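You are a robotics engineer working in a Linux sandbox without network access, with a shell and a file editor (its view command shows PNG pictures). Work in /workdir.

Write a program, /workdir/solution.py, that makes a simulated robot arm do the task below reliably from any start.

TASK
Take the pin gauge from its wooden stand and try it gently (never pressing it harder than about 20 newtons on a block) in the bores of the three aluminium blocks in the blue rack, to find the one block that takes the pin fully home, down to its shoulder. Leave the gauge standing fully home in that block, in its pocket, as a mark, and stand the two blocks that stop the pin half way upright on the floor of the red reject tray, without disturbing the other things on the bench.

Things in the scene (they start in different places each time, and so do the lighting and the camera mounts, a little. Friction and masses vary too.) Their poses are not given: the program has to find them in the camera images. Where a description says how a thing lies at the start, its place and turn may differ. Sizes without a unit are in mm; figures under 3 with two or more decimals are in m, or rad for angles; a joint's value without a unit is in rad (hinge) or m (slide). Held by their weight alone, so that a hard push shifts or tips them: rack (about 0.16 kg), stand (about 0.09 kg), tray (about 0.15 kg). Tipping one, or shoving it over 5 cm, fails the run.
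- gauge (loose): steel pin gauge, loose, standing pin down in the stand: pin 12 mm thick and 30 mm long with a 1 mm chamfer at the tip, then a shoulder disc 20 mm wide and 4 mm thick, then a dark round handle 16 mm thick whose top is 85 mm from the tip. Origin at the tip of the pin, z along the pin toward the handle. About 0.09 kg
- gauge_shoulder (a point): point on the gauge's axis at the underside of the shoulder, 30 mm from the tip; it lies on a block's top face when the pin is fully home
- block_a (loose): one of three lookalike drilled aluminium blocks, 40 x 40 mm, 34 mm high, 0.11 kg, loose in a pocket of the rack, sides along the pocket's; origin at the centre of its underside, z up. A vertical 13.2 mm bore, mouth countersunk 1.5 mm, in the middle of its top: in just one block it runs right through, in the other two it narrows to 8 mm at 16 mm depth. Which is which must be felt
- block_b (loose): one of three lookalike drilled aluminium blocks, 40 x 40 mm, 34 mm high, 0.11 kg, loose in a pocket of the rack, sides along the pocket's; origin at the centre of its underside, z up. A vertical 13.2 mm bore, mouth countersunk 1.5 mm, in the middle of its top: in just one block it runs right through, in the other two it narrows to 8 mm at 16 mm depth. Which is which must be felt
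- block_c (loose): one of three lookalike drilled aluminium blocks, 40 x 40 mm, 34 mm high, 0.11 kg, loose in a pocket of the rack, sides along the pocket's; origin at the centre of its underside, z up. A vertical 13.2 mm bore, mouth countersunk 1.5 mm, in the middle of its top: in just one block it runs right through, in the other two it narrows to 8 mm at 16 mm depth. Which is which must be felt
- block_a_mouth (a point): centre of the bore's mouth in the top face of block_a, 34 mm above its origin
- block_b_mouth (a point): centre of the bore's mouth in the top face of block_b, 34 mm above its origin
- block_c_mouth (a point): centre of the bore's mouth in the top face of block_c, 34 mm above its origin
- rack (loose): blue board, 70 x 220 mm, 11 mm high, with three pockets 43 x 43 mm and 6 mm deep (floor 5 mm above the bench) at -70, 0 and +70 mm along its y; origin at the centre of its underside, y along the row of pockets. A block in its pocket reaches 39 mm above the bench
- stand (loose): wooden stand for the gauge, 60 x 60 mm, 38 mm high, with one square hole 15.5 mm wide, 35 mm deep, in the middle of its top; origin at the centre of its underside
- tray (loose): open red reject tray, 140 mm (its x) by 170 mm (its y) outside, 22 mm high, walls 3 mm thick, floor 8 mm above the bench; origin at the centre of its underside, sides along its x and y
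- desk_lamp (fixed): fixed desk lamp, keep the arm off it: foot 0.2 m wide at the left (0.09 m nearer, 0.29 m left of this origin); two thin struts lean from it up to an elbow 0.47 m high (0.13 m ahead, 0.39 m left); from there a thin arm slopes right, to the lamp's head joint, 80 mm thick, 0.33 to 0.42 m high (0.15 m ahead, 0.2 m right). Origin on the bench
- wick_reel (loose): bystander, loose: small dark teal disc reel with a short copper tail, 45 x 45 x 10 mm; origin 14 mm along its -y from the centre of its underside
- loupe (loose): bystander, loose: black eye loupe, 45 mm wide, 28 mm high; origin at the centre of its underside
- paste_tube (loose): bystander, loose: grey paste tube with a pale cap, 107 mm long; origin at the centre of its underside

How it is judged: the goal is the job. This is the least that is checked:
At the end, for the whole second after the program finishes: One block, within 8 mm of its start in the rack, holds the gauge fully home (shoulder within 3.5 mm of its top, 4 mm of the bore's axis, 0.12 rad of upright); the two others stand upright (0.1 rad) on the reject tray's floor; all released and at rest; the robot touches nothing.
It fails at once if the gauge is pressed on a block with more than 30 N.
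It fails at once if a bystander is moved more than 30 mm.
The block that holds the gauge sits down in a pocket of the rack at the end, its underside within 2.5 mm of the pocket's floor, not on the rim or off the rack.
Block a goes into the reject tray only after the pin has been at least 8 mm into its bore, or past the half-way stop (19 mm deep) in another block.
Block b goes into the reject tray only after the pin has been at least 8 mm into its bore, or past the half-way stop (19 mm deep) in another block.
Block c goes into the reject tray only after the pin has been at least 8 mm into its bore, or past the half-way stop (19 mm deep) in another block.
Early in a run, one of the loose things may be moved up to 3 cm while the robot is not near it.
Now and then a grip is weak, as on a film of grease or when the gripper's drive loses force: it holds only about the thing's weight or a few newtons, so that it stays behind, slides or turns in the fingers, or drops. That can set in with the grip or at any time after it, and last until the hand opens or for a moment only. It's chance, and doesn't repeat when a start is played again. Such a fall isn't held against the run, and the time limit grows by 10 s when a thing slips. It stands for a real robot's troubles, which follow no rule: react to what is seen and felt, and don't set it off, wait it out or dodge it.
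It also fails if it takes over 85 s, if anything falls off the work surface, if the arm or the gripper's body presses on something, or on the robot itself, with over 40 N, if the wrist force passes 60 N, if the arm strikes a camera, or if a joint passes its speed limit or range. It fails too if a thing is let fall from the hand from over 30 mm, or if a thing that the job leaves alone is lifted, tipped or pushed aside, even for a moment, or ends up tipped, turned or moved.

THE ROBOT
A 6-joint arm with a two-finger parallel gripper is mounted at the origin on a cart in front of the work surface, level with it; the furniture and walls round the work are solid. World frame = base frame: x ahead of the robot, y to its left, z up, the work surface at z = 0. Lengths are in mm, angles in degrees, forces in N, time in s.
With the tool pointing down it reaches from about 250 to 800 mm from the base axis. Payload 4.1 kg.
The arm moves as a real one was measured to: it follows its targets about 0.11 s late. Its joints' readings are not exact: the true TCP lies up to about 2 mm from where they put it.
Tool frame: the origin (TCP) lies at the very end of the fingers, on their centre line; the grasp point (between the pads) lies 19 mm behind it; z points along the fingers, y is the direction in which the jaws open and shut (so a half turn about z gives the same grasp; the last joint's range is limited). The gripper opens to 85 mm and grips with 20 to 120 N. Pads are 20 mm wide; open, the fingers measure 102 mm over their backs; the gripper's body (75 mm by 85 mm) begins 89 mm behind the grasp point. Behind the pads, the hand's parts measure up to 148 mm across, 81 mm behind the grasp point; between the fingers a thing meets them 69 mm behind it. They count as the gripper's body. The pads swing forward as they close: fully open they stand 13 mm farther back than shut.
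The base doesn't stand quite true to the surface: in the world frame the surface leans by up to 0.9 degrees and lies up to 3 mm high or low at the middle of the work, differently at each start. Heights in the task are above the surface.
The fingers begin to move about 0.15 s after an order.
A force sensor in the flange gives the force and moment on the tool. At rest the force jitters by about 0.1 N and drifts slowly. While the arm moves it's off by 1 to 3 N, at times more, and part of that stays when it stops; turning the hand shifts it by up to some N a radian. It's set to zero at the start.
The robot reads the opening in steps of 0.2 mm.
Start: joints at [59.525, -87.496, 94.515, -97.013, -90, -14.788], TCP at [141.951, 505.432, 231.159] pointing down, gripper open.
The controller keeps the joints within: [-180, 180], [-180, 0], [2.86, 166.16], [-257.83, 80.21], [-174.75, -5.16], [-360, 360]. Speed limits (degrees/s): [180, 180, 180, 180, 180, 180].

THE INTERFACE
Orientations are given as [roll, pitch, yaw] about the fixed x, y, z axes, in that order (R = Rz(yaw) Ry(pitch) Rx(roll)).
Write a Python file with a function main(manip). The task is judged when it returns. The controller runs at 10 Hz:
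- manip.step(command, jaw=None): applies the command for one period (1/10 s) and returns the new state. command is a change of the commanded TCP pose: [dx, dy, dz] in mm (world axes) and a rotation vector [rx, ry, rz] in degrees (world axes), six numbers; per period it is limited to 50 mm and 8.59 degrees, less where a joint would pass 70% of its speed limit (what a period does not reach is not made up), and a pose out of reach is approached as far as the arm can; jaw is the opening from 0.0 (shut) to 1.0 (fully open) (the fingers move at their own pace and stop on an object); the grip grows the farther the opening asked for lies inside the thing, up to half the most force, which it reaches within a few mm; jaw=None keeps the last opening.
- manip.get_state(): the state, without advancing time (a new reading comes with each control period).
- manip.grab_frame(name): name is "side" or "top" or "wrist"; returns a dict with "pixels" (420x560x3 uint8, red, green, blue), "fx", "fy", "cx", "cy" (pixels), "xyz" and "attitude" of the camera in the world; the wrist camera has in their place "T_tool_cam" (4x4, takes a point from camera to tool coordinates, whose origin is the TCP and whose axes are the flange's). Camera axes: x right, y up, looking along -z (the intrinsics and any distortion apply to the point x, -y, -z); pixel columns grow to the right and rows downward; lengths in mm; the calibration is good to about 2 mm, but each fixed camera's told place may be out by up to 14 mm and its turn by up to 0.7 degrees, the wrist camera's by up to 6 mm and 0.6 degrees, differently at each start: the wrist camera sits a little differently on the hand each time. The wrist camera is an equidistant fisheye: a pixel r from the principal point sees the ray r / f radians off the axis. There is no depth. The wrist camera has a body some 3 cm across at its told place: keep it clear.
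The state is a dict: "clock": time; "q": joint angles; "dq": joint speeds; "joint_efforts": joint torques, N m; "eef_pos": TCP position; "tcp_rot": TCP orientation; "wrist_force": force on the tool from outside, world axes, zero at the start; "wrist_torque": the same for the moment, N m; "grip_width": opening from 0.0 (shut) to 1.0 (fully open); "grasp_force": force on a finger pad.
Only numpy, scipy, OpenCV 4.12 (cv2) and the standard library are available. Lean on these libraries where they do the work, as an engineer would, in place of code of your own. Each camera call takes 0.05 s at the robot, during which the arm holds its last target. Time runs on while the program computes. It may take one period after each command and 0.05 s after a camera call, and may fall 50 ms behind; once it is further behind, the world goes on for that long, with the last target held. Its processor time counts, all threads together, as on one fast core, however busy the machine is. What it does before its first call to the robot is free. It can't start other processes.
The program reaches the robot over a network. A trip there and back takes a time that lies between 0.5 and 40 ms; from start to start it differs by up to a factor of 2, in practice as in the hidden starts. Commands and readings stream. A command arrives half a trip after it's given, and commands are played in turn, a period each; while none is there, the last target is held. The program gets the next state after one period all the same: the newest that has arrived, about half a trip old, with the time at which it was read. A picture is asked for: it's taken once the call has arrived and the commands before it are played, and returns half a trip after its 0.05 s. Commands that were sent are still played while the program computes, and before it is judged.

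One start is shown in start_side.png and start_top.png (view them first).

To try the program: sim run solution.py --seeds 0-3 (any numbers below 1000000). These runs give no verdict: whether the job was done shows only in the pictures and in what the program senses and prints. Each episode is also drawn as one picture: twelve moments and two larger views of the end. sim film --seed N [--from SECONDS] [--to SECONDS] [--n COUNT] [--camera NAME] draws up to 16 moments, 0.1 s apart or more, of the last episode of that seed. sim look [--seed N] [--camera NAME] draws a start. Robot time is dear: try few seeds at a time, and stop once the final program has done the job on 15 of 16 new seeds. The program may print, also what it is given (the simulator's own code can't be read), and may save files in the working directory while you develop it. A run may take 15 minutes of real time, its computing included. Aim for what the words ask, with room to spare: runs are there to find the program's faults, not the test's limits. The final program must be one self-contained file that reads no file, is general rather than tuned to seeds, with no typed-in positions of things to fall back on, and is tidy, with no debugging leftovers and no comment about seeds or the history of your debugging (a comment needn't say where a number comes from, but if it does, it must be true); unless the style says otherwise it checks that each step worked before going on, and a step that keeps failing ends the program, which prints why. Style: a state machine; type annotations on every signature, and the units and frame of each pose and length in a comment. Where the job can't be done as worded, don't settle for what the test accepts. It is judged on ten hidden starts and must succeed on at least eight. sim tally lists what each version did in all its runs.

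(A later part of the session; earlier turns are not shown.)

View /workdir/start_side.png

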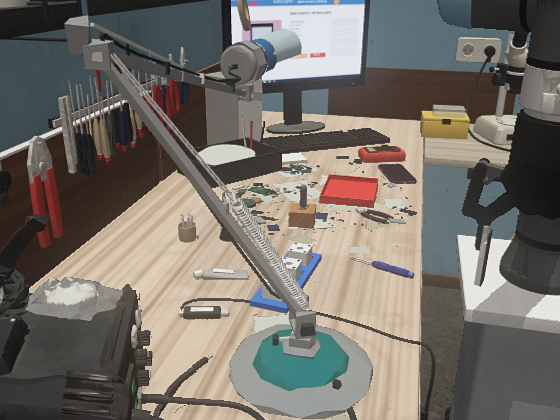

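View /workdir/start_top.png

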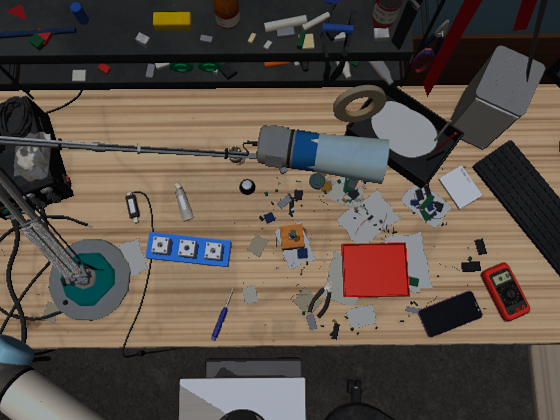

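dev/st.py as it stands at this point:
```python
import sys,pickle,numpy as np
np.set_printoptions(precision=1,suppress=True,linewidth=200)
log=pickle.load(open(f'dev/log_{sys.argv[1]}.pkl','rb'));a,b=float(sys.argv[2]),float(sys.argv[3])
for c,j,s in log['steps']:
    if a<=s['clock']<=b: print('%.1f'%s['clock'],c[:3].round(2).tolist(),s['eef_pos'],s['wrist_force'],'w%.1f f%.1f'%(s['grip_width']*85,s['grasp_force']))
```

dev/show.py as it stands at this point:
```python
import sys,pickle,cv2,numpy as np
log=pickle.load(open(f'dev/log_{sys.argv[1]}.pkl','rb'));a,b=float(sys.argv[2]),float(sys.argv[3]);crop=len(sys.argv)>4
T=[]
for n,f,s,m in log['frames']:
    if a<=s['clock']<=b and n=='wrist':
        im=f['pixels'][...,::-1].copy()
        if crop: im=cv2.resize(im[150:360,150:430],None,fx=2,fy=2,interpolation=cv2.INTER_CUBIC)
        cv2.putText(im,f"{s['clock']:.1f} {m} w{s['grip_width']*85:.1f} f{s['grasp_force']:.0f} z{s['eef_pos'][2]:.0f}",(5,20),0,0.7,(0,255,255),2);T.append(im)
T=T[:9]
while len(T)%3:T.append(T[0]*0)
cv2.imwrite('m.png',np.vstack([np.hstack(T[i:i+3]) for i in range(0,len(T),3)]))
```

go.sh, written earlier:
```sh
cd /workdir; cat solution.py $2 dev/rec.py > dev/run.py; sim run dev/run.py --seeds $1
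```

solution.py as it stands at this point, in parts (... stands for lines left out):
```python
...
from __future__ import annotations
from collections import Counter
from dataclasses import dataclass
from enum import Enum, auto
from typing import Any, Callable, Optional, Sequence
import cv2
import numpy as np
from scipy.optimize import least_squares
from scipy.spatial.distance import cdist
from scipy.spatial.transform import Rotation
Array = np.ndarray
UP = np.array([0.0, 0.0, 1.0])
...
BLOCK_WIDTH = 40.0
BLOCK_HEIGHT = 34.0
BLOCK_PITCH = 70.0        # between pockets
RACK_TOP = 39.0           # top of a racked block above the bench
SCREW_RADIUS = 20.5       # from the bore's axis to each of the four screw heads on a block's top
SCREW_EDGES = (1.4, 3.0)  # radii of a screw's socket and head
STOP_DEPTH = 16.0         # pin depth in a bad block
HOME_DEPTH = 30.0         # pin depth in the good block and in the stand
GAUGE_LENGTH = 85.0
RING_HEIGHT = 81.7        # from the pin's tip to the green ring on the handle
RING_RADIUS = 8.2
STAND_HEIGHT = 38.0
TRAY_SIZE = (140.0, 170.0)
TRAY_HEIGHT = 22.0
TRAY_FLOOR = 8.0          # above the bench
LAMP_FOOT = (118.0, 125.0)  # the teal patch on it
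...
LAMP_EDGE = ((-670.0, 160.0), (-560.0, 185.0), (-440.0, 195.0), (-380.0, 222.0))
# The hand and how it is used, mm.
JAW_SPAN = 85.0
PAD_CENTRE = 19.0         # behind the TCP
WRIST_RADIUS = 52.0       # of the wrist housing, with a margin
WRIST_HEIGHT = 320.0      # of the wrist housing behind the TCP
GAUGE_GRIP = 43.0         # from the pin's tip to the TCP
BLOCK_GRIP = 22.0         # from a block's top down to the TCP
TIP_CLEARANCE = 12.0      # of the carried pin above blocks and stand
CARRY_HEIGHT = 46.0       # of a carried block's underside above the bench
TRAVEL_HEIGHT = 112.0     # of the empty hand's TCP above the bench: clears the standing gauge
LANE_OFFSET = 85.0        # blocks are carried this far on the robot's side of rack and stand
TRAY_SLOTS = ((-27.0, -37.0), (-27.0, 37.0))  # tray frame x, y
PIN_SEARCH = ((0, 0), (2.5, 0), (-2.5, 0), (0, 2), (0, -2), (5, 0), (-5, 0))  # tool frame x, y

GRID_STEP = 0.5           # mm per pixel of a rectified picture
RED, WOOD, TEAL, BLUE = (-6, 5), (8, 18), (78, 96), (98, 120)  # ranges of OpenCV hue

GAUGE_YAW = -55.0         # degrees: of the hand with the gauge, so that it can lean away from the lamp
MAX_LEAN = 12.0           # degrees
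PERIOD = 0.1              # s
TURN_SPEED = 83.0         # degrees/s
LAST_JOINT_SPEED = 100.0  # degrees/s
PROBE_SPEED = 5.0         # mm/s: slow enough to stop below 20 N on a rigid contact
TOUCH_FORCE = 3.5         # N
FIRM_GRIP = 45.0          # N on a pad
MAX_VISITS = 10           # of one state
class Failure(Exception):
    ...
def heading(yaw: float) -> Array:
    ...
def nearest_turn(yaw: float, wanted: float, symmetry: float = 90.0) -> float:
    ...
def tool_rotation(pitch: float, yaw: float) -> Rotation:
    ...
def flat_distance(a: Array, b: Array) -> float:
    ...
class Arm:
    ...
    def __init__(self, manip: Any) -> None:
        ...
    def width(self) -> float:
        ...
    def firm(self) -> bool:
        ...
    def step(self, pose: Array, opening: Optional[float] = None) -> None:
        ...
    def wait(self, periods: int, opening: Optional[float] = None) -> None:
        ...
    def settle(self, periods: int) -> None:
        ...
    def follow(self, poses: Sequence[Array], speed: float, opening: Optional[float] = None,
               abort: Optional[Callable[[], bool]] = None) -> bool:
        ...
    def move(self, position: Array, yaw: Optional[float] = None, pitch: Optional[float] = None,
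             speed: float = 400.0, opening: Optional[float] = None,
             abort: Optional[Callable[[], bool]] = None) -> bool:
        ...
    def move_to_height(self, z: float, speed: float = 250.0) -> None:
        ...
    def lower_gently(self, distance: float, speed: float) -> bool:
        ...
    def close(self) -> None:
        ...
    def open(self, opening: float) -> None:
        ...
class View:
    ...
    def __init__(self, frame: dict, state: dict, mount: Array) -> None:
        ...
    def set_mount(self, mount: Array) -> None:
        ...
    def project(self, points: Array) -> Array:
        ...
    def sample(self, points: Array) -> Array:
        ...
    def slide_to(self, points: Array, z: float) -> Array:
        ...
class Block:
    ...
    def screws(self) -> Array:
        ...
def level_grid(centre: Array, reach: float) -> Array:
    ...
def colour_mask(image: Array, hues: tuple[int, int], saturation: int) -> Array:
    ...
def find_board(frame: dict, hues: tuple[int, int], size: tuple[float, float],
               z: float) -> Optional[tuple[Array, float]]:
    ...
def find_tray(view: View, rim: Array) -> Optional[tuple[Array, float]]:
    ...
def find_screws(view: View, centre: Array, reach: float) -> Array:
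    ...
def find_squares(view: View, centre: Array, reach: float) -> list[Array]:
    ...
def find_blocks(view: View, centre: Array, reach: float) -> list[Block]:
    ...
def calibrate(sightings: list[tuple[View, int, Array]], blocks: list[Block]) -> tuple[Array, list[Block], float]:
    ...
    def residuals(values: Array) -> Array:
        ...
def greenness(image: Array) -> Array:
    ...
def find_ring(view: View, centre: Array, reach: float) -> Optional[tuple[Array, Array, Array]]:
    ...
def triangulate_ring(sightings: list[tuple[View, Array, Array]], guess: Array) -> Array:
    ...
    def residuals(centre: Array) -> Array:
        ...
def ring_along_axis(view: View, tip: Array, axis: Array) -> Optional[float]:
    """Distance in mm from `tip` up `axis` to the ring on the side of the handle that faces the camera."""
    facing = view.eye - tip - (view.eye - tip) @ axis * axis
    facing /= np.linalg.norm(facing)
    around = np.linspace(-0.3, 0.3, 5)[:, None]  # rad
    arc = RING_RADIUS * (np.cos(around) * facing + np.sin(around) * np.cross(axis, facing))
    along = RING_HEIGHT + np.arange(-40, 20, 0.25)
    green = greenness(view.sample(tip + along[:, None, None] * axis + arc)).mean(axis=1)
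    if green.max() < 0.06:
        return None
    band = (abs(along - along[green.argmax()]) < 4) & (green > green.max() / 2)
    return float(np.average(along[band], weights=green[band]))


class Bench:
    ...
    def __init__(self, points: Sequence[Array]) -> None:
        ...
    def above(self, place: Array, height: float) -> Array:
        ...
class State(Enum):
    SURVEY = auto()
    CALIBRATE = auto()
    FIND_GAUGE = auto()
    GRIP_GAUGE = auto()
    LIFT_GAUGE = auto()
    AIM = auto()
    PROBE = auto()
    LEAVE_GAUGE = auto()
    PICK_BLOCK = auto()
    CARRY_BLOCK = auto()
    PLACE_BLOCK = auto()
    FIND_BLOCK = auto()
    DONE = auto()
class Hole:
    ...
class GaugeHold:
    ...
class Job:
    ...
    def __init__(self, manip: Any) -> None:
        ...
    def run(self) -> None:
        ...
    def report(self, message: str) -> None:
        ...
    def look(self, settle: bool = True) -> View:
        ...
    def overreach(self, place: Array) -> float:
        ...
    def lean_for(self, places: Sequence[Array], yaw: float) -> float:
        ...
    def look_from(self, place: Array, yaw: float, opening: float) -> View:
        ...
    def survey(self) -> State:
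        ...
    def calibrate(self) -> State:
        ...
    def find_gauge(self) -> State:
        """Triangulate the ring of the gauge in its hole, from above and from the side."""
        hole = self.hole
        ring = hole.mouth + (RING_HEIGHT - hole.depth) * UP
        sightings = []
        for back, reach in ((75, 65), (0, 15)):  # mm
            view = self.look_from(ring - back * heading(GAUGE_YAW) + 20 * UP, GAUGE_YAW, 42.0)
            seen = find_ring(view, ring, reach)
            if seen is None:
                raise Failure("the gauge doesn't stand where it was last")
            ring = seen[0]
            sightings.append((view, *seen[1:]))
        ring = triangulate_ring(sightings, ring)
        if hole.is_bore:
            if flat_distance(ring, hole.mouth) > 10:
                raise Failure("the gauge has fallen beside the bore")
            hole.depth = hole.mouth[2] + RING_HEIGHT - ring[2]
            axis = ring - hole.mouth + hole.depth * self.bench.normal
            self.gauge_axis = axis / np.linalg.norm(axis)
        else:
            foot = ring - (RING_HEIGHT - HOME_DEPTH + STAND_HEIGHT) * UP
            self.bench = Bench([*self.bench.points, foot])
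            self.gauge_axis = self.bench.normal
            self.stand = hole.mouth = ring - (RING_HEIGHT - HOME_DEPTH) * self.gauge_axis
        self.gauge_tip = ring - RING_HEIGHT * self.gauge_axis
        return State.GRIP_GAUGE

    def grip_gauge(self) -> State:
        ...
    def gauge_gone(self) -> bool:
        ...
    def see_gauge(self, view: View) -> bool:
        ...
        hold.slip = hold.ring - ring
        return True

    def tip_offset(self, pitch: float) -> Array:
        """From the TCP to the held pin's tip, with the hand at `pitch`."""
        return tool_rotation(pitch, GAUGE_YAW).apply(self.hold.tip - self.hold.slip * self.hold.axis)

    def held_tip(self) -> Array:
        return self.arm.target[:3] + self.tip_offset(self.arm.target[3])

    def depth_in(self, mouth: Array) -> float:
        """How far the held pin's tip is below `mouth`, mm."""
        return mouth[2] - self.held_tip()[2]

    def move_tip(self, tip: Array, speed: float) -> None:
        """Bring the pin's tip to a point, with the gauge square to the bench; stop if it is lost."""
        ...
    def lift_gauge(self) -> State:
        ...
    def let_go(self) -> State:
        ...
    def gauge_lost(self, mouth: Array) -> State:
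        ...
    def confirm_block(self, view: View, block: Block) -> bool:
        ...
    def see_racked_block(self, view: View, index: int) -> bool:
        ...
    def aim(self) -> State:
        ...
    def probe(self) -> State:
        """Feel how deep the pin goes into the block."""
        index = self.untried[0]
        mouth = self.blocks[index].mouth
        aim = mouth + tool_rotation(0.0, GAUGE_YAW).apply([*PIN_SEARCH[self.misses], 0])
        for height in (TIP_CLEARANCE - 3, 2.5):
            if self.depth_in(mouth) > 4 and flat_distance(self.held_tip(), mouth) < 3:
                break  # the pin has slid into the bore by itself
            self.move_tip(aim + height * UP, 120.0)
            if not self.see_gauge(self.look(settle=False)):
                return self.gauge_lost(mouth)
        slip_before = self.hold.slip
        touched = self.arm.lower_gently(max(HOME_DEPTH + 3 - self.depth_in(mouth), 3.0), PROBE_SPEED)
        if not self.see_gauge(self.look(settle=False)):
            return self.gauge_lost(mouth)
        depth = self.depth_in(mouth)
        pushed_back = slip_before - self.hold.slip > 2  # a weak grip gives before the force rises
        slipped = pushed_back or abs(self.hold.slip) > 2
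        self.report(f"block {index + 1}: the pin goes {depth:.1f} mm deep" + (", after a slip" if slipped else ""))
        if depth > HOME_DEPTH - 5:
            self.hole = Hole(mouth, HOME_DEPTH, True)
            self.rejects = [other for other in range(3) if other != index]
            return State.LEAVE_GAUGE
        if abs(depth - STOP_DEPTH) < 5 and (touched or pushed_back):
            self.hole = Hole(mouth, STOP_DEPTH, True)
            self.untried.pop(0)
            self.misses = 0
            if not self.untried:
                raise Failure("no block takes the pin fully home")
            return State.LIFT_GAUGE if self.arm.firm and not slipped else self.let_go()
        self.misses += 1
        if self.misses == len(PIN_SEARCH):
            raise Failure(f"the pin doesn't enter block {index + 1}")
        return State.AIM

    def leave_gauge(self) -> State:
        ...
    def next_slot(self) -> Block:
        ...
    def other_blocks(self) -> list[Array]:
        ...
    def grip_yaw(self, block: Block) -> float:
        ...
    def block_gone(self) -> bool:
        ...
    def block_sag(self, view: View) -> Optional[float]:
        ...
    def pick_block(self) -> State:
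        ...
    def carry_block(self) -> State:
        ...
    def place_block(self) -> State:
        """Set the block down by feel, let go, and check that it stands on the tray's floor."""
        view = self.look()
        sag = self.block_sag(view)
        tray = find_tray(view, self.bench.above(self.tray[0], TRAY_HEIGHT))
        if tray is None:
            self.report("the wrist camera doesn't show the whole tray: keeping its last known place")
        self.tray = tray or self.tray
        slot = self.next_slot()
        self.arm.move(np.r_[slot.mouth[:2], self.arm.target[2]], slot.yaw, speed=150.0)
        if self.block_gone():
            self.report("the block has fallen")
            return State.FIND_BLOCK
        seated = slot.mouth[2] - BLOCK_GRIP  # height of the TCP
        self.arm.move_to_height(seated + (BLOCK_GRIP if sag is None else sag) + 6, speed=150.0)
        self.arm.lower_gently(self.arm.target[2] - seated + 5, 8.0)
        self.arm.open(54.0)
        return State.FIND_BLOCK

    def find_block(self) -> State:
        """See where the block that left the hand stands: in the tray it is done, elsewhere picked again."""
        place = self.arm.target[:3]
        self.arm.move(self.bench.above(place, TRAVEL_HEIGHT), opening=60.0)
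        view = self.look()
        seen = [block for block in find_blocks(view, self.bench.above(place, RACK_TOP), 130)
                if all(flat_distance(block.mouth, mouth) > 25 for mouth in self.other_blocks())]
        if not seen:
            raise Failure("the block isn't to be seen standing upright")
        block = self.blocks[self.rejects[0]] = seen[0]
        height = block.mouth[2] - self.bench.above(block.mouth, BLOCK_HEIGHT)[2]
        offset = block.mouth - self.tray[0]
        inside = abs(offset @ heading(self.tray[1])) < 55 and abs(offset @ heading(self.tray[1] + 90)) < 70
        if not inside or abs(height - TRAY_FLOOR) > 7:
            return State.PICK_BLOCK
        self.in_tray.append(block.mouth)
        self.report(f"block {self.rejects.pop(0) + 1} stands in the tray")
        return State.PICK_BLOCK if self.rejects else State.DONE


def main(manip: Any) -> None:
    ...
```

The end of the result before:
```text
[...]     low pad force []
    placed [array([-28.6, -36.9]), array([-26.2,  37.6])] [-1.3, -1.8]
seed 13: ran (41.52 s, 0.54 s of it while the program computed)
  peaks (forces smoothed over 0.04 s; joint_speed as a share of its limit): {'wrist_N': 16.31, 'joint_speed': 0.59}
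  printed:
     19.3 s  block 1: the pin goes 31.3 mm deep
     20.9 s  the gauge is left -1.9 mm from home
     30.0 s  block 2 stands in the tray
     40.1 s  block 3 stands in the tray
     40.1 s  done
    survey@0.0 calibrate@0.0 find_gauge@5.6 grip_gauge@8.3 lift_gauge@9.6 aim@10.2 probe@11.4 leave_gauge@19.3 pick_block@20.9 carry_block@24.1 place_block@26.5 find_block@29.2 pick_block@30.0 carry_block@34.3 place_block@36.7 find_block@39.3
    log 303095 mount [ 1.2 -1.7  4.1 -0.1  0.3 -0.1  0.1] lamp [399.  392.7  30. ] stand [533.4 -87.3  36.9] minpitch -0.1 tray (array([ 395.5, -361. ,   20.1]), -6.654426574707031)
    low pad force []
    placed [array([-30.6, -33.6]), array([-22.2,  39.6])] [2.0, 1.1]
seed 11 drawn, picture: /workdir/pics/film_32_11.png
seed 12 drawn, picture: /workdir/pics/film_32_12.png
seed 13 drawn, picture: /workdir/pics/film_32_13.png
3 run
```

```bash
cd /workdir; cat > dev/fs.py <<'E'
import sys,pickle,numpy as np
for p in sys.argv[1:]:
    log=pickle.load(open(p,'rb'));M=log['marks']+[(1e9,'')];out=[]
    for (a,n),(b,_) in zip(M,M[1:]):
        F=np.array([s['wrist_force'] for c,j,s in log['steps'] if a<s['clock']<=b])
        if n in('probe','place_block','grip_gauge','pick_block','lift_gauge'):
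            z=F[:,2]-np.median(F[:,2]);lat=np.linalg.norm(F[:,:2]-np.median(F[:,:2],0),axis=1)
            out.append('%s %.0f/%.0f'%(n[:5],z.max(),lat.max() if n in('probe','lift_gauge') else 0))
    print(p[8:-4],' | '.join(out))
E
python3 dev/fs.py dev/log_*; python3 dev/st.py 255032 41 42.6
```

```text
252796 grip_ 5/0 | lift_ 1/1 | probe 13/2 | pick_ 10/0 | place 13/0 | pick_ 8/0 | place 12/0
255032 grip_ 4/0 | lift_ 1/1 | probe 13/3 | lift_ 6/1 | probe 13/3 | lift_ 7/1 | probe 11/2 | pick_ 12/0 | place 17/0 | pick_ 12/0 | place 23/0
267243 grip_ 4/0 | lift_ 0/1 | probe 8/2 | lift_ 3/1 | probe 11/2 | pick_ 10/0 | place 13/0 | pick_ 9/0 | place 17/0
271920 grip_ 4/0 | lift_ 1/1 | probe 10/2 | lift_ 5/1 | probe 10/3 | lift_ 6/1 | probe 11/4 | pick_ 11/0 | place 8/0 | pick_ 10/0 | place 15/0
273150 grip_ 4/0 | lift_ 0/1 | probe 7/2 | lift_ 1/1 | probe 15/3 | pick_ 12/0 | place 10/0 | pick_ 11/0 | place 3/0
275316 grip_ 4/0 | lift_ 1/1 | probe 11/2 | lift_ 4/1 | probe 9/3 | lift_ 2/1 | probe 9/2 | pick_ 11/0 | place 11/0 | pick_ 10/0 | place 13/0
275479 grip_ 7/0 | lift_ 1/1 | probe 10/3 | lift_ 6/1 | probe 9/3 | pick_ 9/0 | place 14/0 | pick_ 8/0 | place 10/0
284249 grip_ 4/0 | lift_ 1/1 | probe 13/3 | pick_ 10/0 | place 13/0 | pick_ 11/0 | pick_ 10/0 | place 13/0
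286778 grip_ 4/0 | lift_ 1/1 | probe 8/2 | lift_ 3/1 | probe 13/3 | pick_ 15/0 | place 11/0 | pick_ 12/0 | place 13/0
295020 grip_ 3/0 | lift_ 1/1 | probe 12/2 | lift_ 4/1 | probe 13/3 | pick_ 11/0 | place 13/0 | pick_ 8/0 | place 16/0
296568 grip_ 4/0 | lift_ 1/1 | probe 10/1 | lift_ 3/1 | probe 9/2 | pick_ 12/0 | place 12/0 | pick_ 9/0 | place 10/0
302491 grip_ 5/0 | lift_ 1/1 | probe 13/4 | pick_ 12/0 | place 11/0 | pick_ 10/0 | place 12/0
303095 grip_ 3/0 | lift_ 1/1 | probe 13/3 | pick_ 12/0 | place 12/0 | pick_ 9/0 | place 17/0
303896 grip_ 4/0 | lift_ 1/1 | probe 8/2 | pick_ 9/0 | place 13/0 | pick_ 9/0 | place 19/0
41.0 [0.0, 0.0, 0.0] [ 370.9 -373.1   25.5] [-2.2  1.9 -0.7] w36.5 f60.2
41.1 [0.0, 0.0, -0.8] [ 370.9 -373.1   24.2] [-1.7  1.5  0. ] w36.5 f60.2
41.2 [0.0, 0.0, -0.8] [ 370.9 -373.2   23.5] [-2.1  1.3 -0.6] w36.5 f60.2
41.3 [0.0, 0.0, -0.8] [ 370.9 -373.2   22.7] [-1.6  1.4  0.3] w36.5 f60.2
41.4 [0.0, 0.0, -0.8] [ 370.9 -373.2   21.9] [-1.9  1.7 -0.3] w36.5 f60.2
41.5 [0.0, 0.0, -0.8] [ 370.9 -373.2   21.1] [-2.4  1.7 -0.3] w36.5 f60.2
41.6 [0.0, 0.0, -0.8] [ 370.9 -373.2   20.3] [-2.1  1.9 -0.1] w36.5 f60.2
41.7 [0.0, 0.0, -0.8] [ 370.9 -373.2   19.5] [-1.8  1.9 -0.8] w36.5 f60.2
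41.8 [0.0, 0.0, -0.8] [ 370.9 -373.2   18.7] [-1.9  2.  -0.5] w36.5 f60.2
41.9 [0.0, 0.0, -0.8] [ 370.9 -373.2   17.9] [-1.9  1.9  0.4] w36.5 f60.2
42.0 [0.0, 0.0, -0.8] [ 371.1 -373.4   17.5] [-3.6  4.7 10.6] w36.5 f61.1
42.1 [0.0, 0.0, 0.4] [ 371.3 -373.7   17.3] [-4.4  6.5 16.9] w36.5 f61.7
42.2 [0.0, 0.0, 0.0] [ 371.3 -373.8   17.4] [-3.4  4.9 13.4] w36.5 f61.3
42.3 [0.0, 0.0, 0.0] [ 371.3 -373.8   17.4] [-3.   4.6 12.9] w36.5 f61.3
42.4 [0.0, 0.0, 0.0] [ 371.3 -373.7   17.2] [-1.9  2.2 -0.3] w38.9 f18.8
42.5 [0.0, 0.0, 0.0] [ 371.  -373.2   16.6] [-1.5  1.9  0.7] w53.0 f0.0
```

```bash
cd /workdir; sed -i 's/seated + 5, 8.0)/seated + 5, 6.0)/' solution.py; cat > dev/injA.py <<'E'


def _inject():
    n=Counter()
    cal,aim,probe,carry=Job.calibrate,Job.aim,Job.probe,Job.carry_block
    def c(self):
        r=cal(self); self.lamp=self.lamp-[70,0,0]; return r
    def a(self):
        n['a']+=1
        if n['a']==1:
            for b in self.blocks: b.mouth=b.mouth+[14,-22,0]
        return aim(self)
    def p(self):
        n['p']+=1
        if n['p']==1: self.arm.wait(2,18.0); self.arm.wait(2,0.0)
        if n['p']==2: b=self.blocks[self.untried[0]]; b.mouth=b.mouth+[0,4.5,0]
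        return probe(self)
    def k(self):
        n['k']+=1
        if n['k']==1:
            st=self.arm.step;cnt=[0]
            def s(pose,opening=None):
                cnt[0]+=1
                st(pose,{7:42.0,8:42.0,9:0.0}.get(cnt[0],opening))
            self.arm.step=s
        return carry(self)
    Job.calibrate,Job.aim,Job.probe,Job.carry_block=c,a,p,k
_inject()
E
bash dev/go.sh 3 dev/injA.py
```

```text
seed 3: ran (17.52 s, 0.35 s of it while the program computed)
  peaks (forces smoothed over 0.04 s; joint_speed as a share of its limit): {'wrist_N': 5.99, 'joint_speed': 0.52}
  printed:
     12.9 s  the rack has moved
     14.5 s  block 1: the pin goes 27.0 mm deep, after a slip
     16.1 s  stopped: the gauge didn't stay in its block
    survey@0.0 calibrate@0.0 find_gauge@5.9 grip_gauge@8.1 lift_gauge@9.6 aim@10.3 probe@12.9 leave_gauge@14.5
    log 271920 mount [-0.4  0.9  3.4  0.4 -0.1  0.   0.1] lamp [329.6 388.1  30. ] stand [ 509.5 -139.2   33.1] minpitch -12.1 tray (array([ 537.6, -372.3,   22. ]), -8.104080200195312)
    low pad force []
seed 3 drawn, picture: /workdir/pics/film_33_3.png
1 run
```

```bash
cd /workdir; python3 dev/show.py 271920 9 17 c;python3 dev/st.py 271920 12.8 14.6
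```

View /workdir/m.png

```text
12.9 [0.0, 0.0, 0.0] [473.6   5.7  90.9] [-1.6 -3.2 -1. ] w13.0 f59.5
13.1 [0.0, 0.0, 0.0] [473.5   5.7  90.9] [-1.4 -3.1 -1.4] w13.0 f59.5
13.2 [0.0, 0.0, 0.0] [473.5   5.7  90.9] [-1.4 -3.1 -1.4] w14.5 f27.9
13.2 [0.0, 0.0, 0.0] [473.6   5.7  91. ] [-1.2 -3.2 -0.4] w18.0 f0.0
13.3 [0.0, 0.0, 0.0] [473.6   5.7  91. ] [-1.2 -3.4 -0.3] w16.5 f0.0
13.4 [2.15, -2.97, -0.27] [473.7   5.5  90.9] [-1.5 -2.7 -1.5] w9.0 f60.7
13.6 [4.29, -5.95, -0.53] [475.2   3.5  90.8] [-1.4 -2.1 -1.8] w9.0 f60.7
13.7 [6.44, -8.92, -0.8] [478.7  -1.3  90.3] [-0.8 -1.9 -1.4] w9.0 f60.7
13.8 [6.44, -8.92, -0.8] [484.2  -8.8  89.6] [-3.1 -1.7  0. ] w9.0 f60.8
13.8 [4.29, -5.95, -0.53] [490.3 -17.2  88.8] [-1.4 -2.4 -2.1] w9.0 f60.8
13.9 [2.15, -2.97, -0.27] [495.2 -24.2  88.2] [-1.1 -2.3 -1.4] w9.0 f60.7
14.1 [0.0, 0.0, 0.0] [499.  -29.5  87.7] [-1.8 -1.  -1.5] w9.0 f60.8
14.2 [0.0, 0.0, -0.5] [499.3 -29.7  87.6] [-1.6 -0.6 -1.1] w9.0 f60.8
14.3 [0.0, 0.0, -0.5] [499.4 -29.8  87.5] [-2.3 -0.4  2.2] w9.0 f61.1
14.4 [0.0, 0.0, 0.25] [499.6 -29.9  87.3] [-1.9 -0.9  5.3] w9.0 f61.4
14.5 [0.0, 0.0, 0.0] [499.6 -29.9  87.3] [-2.5 -1.   4.2] w9.0 f61.3
```

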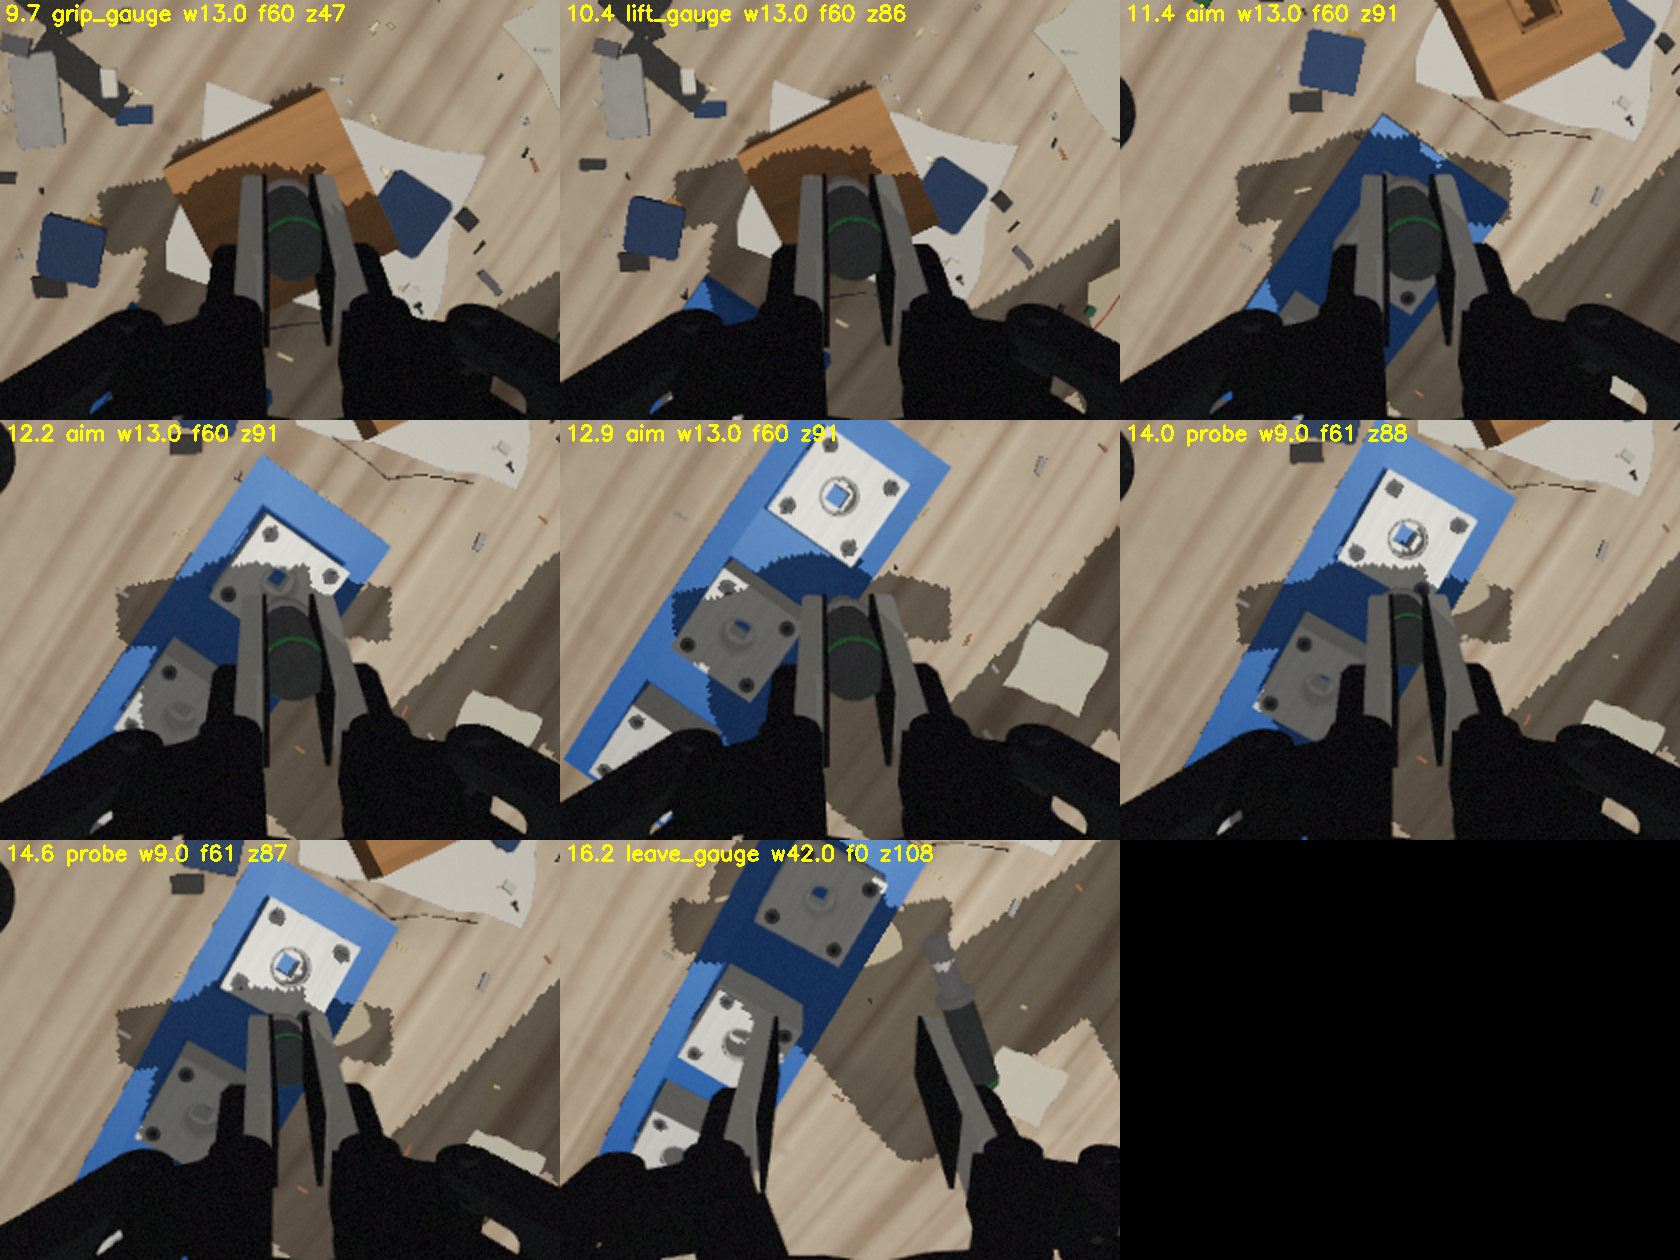

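```bash
cd /workdir; python3 - <<'E'
s=open('solution.py').read()
def rep(a,b):
    global s
    assert s.count(a)==1,(s.count(a),a); s=s.replace(a,b)
def between(a,b,new):
    global s
    i=s.index(a);j=s.index(b,i);s=s[:i]+new+s[j:]
rep("TIP_CLEARANCE = 12.0","TIP_CLEARANCE = 18.0")
between("        for height in (TIP_CLEARANCE - 3","        if depth > HOME_DEPTH - 5",'''        for height in (12.0, 2.5):  # mm above the mouth
            self.move_tip(aim + height * UP, 120.0)
            if not self.see_gauge(self.look(settle=False)):
                return self.gauge_lost(mouth)
            if self.depth_in(mouth) > 4 - height:
                self.report("the gauge has slid down in the hand")
                return State.AIM
        slip_before = self.hold.slip
        touched = self.arm.lower_gently(HOME_DEPTH + 3 - self.depth_in(mouth), PROBE_SPEED)
        if not self.see_gauge(self.look(settle=False)):
            return self.gauge_lost(mouth)
        depth = self.depth_in(mouth)
        pushed_back = slip_before - self.hold.slip > 2  # a weak grip gives before the force rises
        slipped = pushed_back or abs(self.hold.slip) > 2
        self.report(f"block {index + 1}: the pin goes {depth:.1f} mm deep" + (", after a slip" if slipped else ""))
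''')
rep('''    def held_tip(self) -> Array:
        return self.arm.target[:3] + self.tip_offset(self.arm.target[3])

''','')
rep("mouth[2] - self.held_tip()[2]","mouth[2] - self.arm.target[2] - self.tip_offset(self.arm.target[3])[2]")
rep("along = RING_HEIGHT + np.arange(-40, 20, 0.25)","along = RING_HEIGHT + np.arange(-45, 20, 0.25)")
open('solution.py','w').write(s)
r=open('dev/injA.py').read()
r=r.replace("if n['p']==1: self","if n['p']==3: self").replace("n['p']==2: b","n['p']==1: b")
open('dev/injA.py','w').write(r)
E
bash dev/go.sh 3 dev/injA.py
```

```text
seed 3: ran (58.37 s, 0.49 s of it while the program computed)
  peaks (forces smoothed over 0.04 s; joint_speed as a share of its limit): {'wrist_N': 11.37, 'joint_speed': 0.61}
  printed:
     13.0 s  the rack has moved
     15.3 s  block 1: the pin goes 1.8 mm deep
     19.6 s  block 1: the pin goes 1.8 mm deep
     22.4 s  the gauge has slid down in the hand
     23.7 s  the rack has moved
     28.7 s  block 1: the pin goes 15.7 mm deep, after a slip
     39.5 s  block 2: the pin goes 19.3 mm deep
     50.2 s  block 3: the pin goes 33.3 mm deep
     51.9 s  the gauge is left +3.4 mm from home
     56.2 s  the block has fallen
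     56.9 s  stopped: the block isn't to be seen standing upright
    survey@0.0 calibrate@0.0 find_gauge@5.8 grip_gauge@8.1 lift_gauge@9.7 aim@10.4 probe@13.0 aim@15.3 probe@17.2 aim@19.6 probe@21.4 aim@22.4 probe@23.7 find_gauge@29.1 grip_gauge@30.9 lift_gauge@32.4 aim@33.1 probe@34.0 lift_gauge@39.5 aim@40.2 probe@41.9 leave_gauge@50.2 pick_block@51.9 carry_block@55.0 find_block@56.2
    log 271920 mount [-0.2  0.6  3.7  0.3 -0.1  0.   0. ] lamp [329.7 388.1  30. ] stand [ 509.6 -139.1   32.7] minpitch -12.1 tray (array([ 537.6, -372.3,   22. ]), -8.104080200195312)
    low pad force []
seed 3 drawn, picture: /workdir/pics/film_34_3.png
1 run
```

```bash
cd /workdir; python3 dev/show.py 271920 15 30 c;cp m.png m0.png; python3 dev/show.py 271920 50 60;python3 dev/st.py 271920 17.2 19.7; python3 dev/fs.py dev/log_271920.pkl; sim film --seed 3 --from 55.4 --to 57 --n 8 --camera wrist
```

View /workdir/m0.png

View /workdir/m.png

```text
17.2 [0.0, 0.0, 0.0] [479.4   3.   96.7] [-0.2 -2.8 -0.9] w13.0 f59.7
17.4 [1.78, -2.92, -0.52] [479.5   2.8  96.7] [-1.  -2.4 -1.3] w13.0 f59.7
17.5 [3.56, -5.83, -1.03] [480.7   0.9  96.4] [-1.  -2.7 -1.8] w13.0 f59.7
17.6 [5.34, -8.75, -1.55] [483.6  -3.9  95.5] [-1.3 -2.5 -1.1] w13.0 f59.7
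17.7 [5.34, -8.75, -1.55] [488.2 -11.3  94.2] [-0.4 -1.9 -1.3] w13.0 f59.7
17.8 [3.56, -5.83, -1.03] [493.3 -19.7  92.7] [-0.8 -3.  -0.6] w13.0 f59.7
17.9 [1.78, -2.92, -0.52] [497.4 -26.5  91.5] [-1.2 -4.1 -1.4] w13.0 f59.7
18.1 [0.0, -0.0, -3.14] [500.6 -31.7  90.4] [-0.9 -3.3 -1. ] w13.0 f59.7
18.2 [0.0, -0.0, -3.14] [500.8 -32.   88.4] [-0.3 -4.2 -1.2] w13.0 f59.7
18.3 [0.0, -0.0, -3.14] [500.8 -32.   85.4] [-0.3 -3.5 -0.9] w13.0 f59.7
18.5 [0.0, 0.0, 0.0] [500.7 -32.   81.3] [-0.8 -3.8 -1.9] w13.0 f59.7
18.6 [0.0, 0.0, -0.5] [500.7 -32.   81.1] [-0.4 -3.8 -1.3] w13.0 f59.7
18.7 [0.0, 0.0, -0.5] [500.8 -32.   80.8] [-0.7 -3.  -1.7] w13.0 f59.7
18.8 [0.0, 0.0, -0.5] [500.8 -32.   80.3] [-1.  -2.8 -1.4] w13.0 f59.7
18.9 [0.0, 0.0, -0.5] [500.7 -32.   79.8] [-0.9 -2.9 -1.3] w13.0 f59.7
19.0 [0.0, 0.0, -0.5] [500.7 -32.   79.3] [-0.8 -2.7 -1.2] w13.0 f59.7
19.1 [0.0, 0.0, -0.5] [500.7 -32.   78.8] [-0.6 -3.2 -1.6] w13.0 f59.7
19.2 [0.0, 0.0, -0.5] [500.8 -32.   78.3] [-0.8 -3.4 -1.5] w13.0 f59.7
19.3 [0.0, 0.0, -0.5] [500.7 -32.   77.8] [-1.7 -3.3 -0.5] w13.0 f59.7
19.4 [0.0, 0.0, -0.5] [500.9 -32.1  77.4] [-2.  -3.   2.9] w13.0 f59.8
19.5 [0.0, 0.0, 0.25] [501.1 -32.1  77.3] [-2.7 -2.7  6.5] w13.0 f60.3
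19.6 [0.0, 0.0, 0.0] [501.1 -32.1  77.3] [-2.4 -3.   5.2] w13.0 f60.3
271920 grip_ 4/0 | lift_ 1/1 | probe 7/1 | probe 8/2 | probe 1/3 | probe 9/1 | grip_ 3/0 | lift_ 1/1 | probe 11/3 | lift_ 7/1 | probe 3/1 | pick_ 10/0
picture: /workdir/pics/part_2_3.png
```

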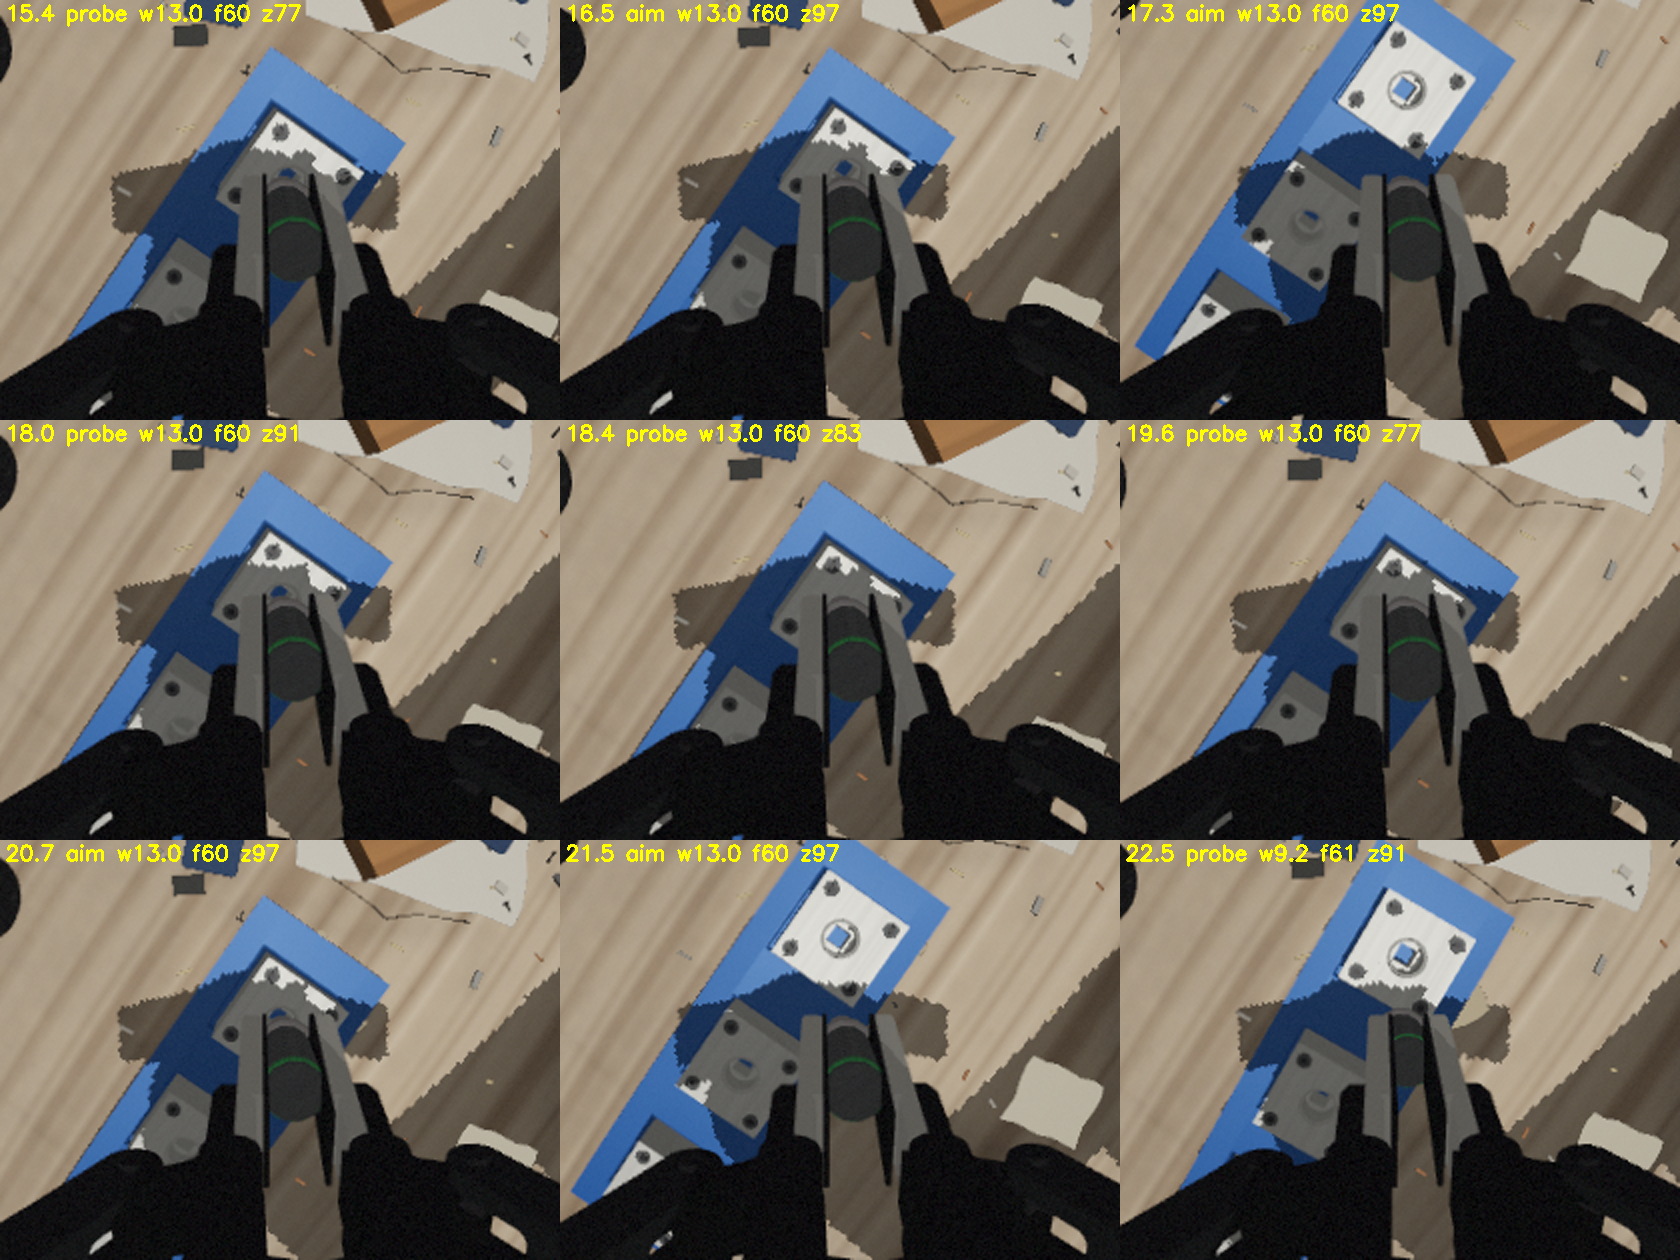

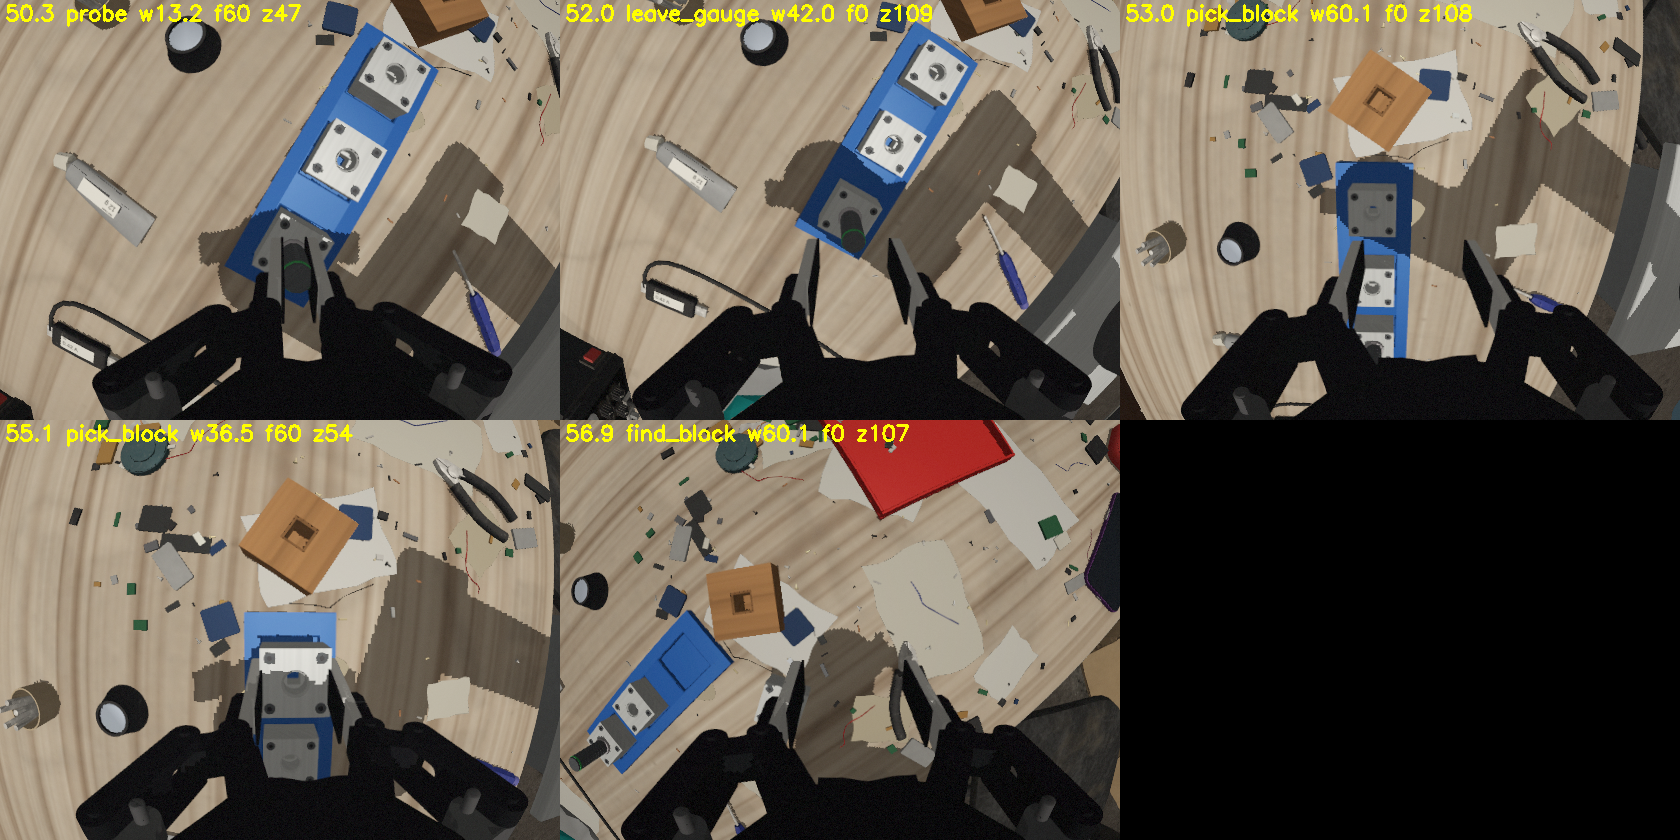

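```bash
cd /workdir; python3 - <<'E'
s=open('solution.py').read()
def rep(a,b):
    global s
    assert s.count(a)==1,(s.count(a),a); s=s.replace(a,b)
def between(a,b,new):
    global s
    i=s.index(a);j=s.index(b,i);s=s[:i]+new+s[j:]
rep("((0, 0), (2.5, 0), (-2.5, 0), (0, 2), (0, -2), (5, 0), (-5, 0))  # tool frame x, y","((0, 0), (0, 0), (4, 0), (-4, 0), (0, 3), (0, -3), (8, 0), (-8, 0))  # tool frame x, y")
rep('''            hole.depth = hole.mouth[2] + RING_HEIGHT - ring[2]
''','''            hole.depth = min((STOP_DEPTH, HOME_DEPTH), key=lambda depth: abs(hole.mouth[2] - depth + RING_HEIGHT - ring[2]))
            ring = sightings[0][0].slide_to(ring, hole.mouth[2] - hole.depth + RING_HEIGHT)
''')
between("        place = self.arm.target[:3]\n","        block = self.blocks[self.rejects[0]] = seen[0]",'''        place, yaw = self.arm.target[:3], self.arm.target[4]
        self.arm.move(self.bench.above(place, TRAVEL_HEIGHT), opening=60.0)
        seen = self.stray_blocks(self.look(), place)
        for back, height in ((90, 0), (170, 60)):  # mm toward the rack, mm higher
            if not seen:
                lookout = place - back * heading(self.rack_yaw)
                view = self.look_from(self.bench.above(lookout, TRAVEL_HEIGHT + height), yaw, 0.0)
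                seen = self.stray_blocks(view, place)
        if not seen:
            raise Failure("the block isn't to be seen standing upright")
''')
rep('''    def find_block(self)''','''    def stray_blocks(self, view: View, place: Array) -> list[Block]:
        """Upright blocks near `place` that aren't accounted for."""
        return [block for block in find_blocks(view, self.bench.above(place, RACK_TOP), 170)
                if all(flat_distance(block.mouth, mouth) > 25 for mouth in self.other_blocks())]

    def find_block(self)''')
rep('''        place, yaw = self.arm.target[:3], self.arm.target[4]
''','''        place = self.arm.target[:3]
''')
rep("TRAVEL_HEIGHT + height), yaw, 0.0)","TRAVEL_HEIGHT + height), self.rack_yaw, 60.0)")
open('solution.py','w').write(s)
E
cat > dev/aimerr.py <<'E'
import sys;sys.path.insert(0,'.')
from solution import *
import pickle
np.set_printoptions(precision=1,suppress=True,linewidth=200)
for p in sys.argv[1:]:
    log=pickle.load(open(p,'rb'));F=[x for x in log['frames'] if x[0]=='wrist'];out=[]
    for i,(n,f,s,m) in enumerate(F[:-1]):
        if m=='probe' and F[i+1][3]!='probe':
            k=max(j for j in range(i) if F[j][3]=='aim')
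            v0=View(F[k][1],F[k][2],log['mount']);v1=View(f,s,log['mount'])
            c=find_blocks(View(*F[1][1:3],log['mount']),np.r_[v1.tcp[:2],39],20)
            if not c: continue
            a=find_screws(v0,c[0].mouth,28);b=find_screws(v1,c[0].mouth,28)
            d=[q-a[cdist([q],a).argmin()] for q in b if cdist([q],a).min()<3.5]
            out.append((np.mean(d,0)@v1.tool_rot)[:2] if d else None)
    print(p,out)
E
python3 dev/aimerr.py dev/log_*
```

```text
dev/log_252796.pkl [array([-0.1,  0.3])]
dev/log_255032.pkl [array([-0.1,  0.1]), array([0.1, 0.5]), array([-0.2,  0.2])]
dev/log_267243.pkl [array([-0. ,  0.1]), array([ 0. , -0.6])]
dev/log_271920.pkl [array([-0. ,  0.3]), array([-0.2,  0.9]), None]
dev/log_273150.pkl [array([0.1, 0.8]), array([-0.1,  0.5])]
dev/log_275316.pkl [array([0.2, 0.2]), array([-0.1,  0.3]), array([0.5, 0.3])]
dev/log_275479.pkl [array([0.1, 0.1]), array([ 0.3, -0.1])]
dev/log_284249.pkl [array([-0.1,  0.5])]
dev/log_286778.pkl [array([-0. ,  0.1]), array([-0.1,  0.7])]
dev/log_295020.pkl [array([0.1, 0.1]), array([0.2, 0.3])]
dev/log_296568.pkl [array([0.1, 0.4]), array([-0.7, -0.1])]
dev/log_302491.pkl [array([0.2, 0.2])]
dev/log_303095.pkl [array([0.5, 0.3])]
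dev/log_303896.pkl [array([-0. ,  0.4])]
```

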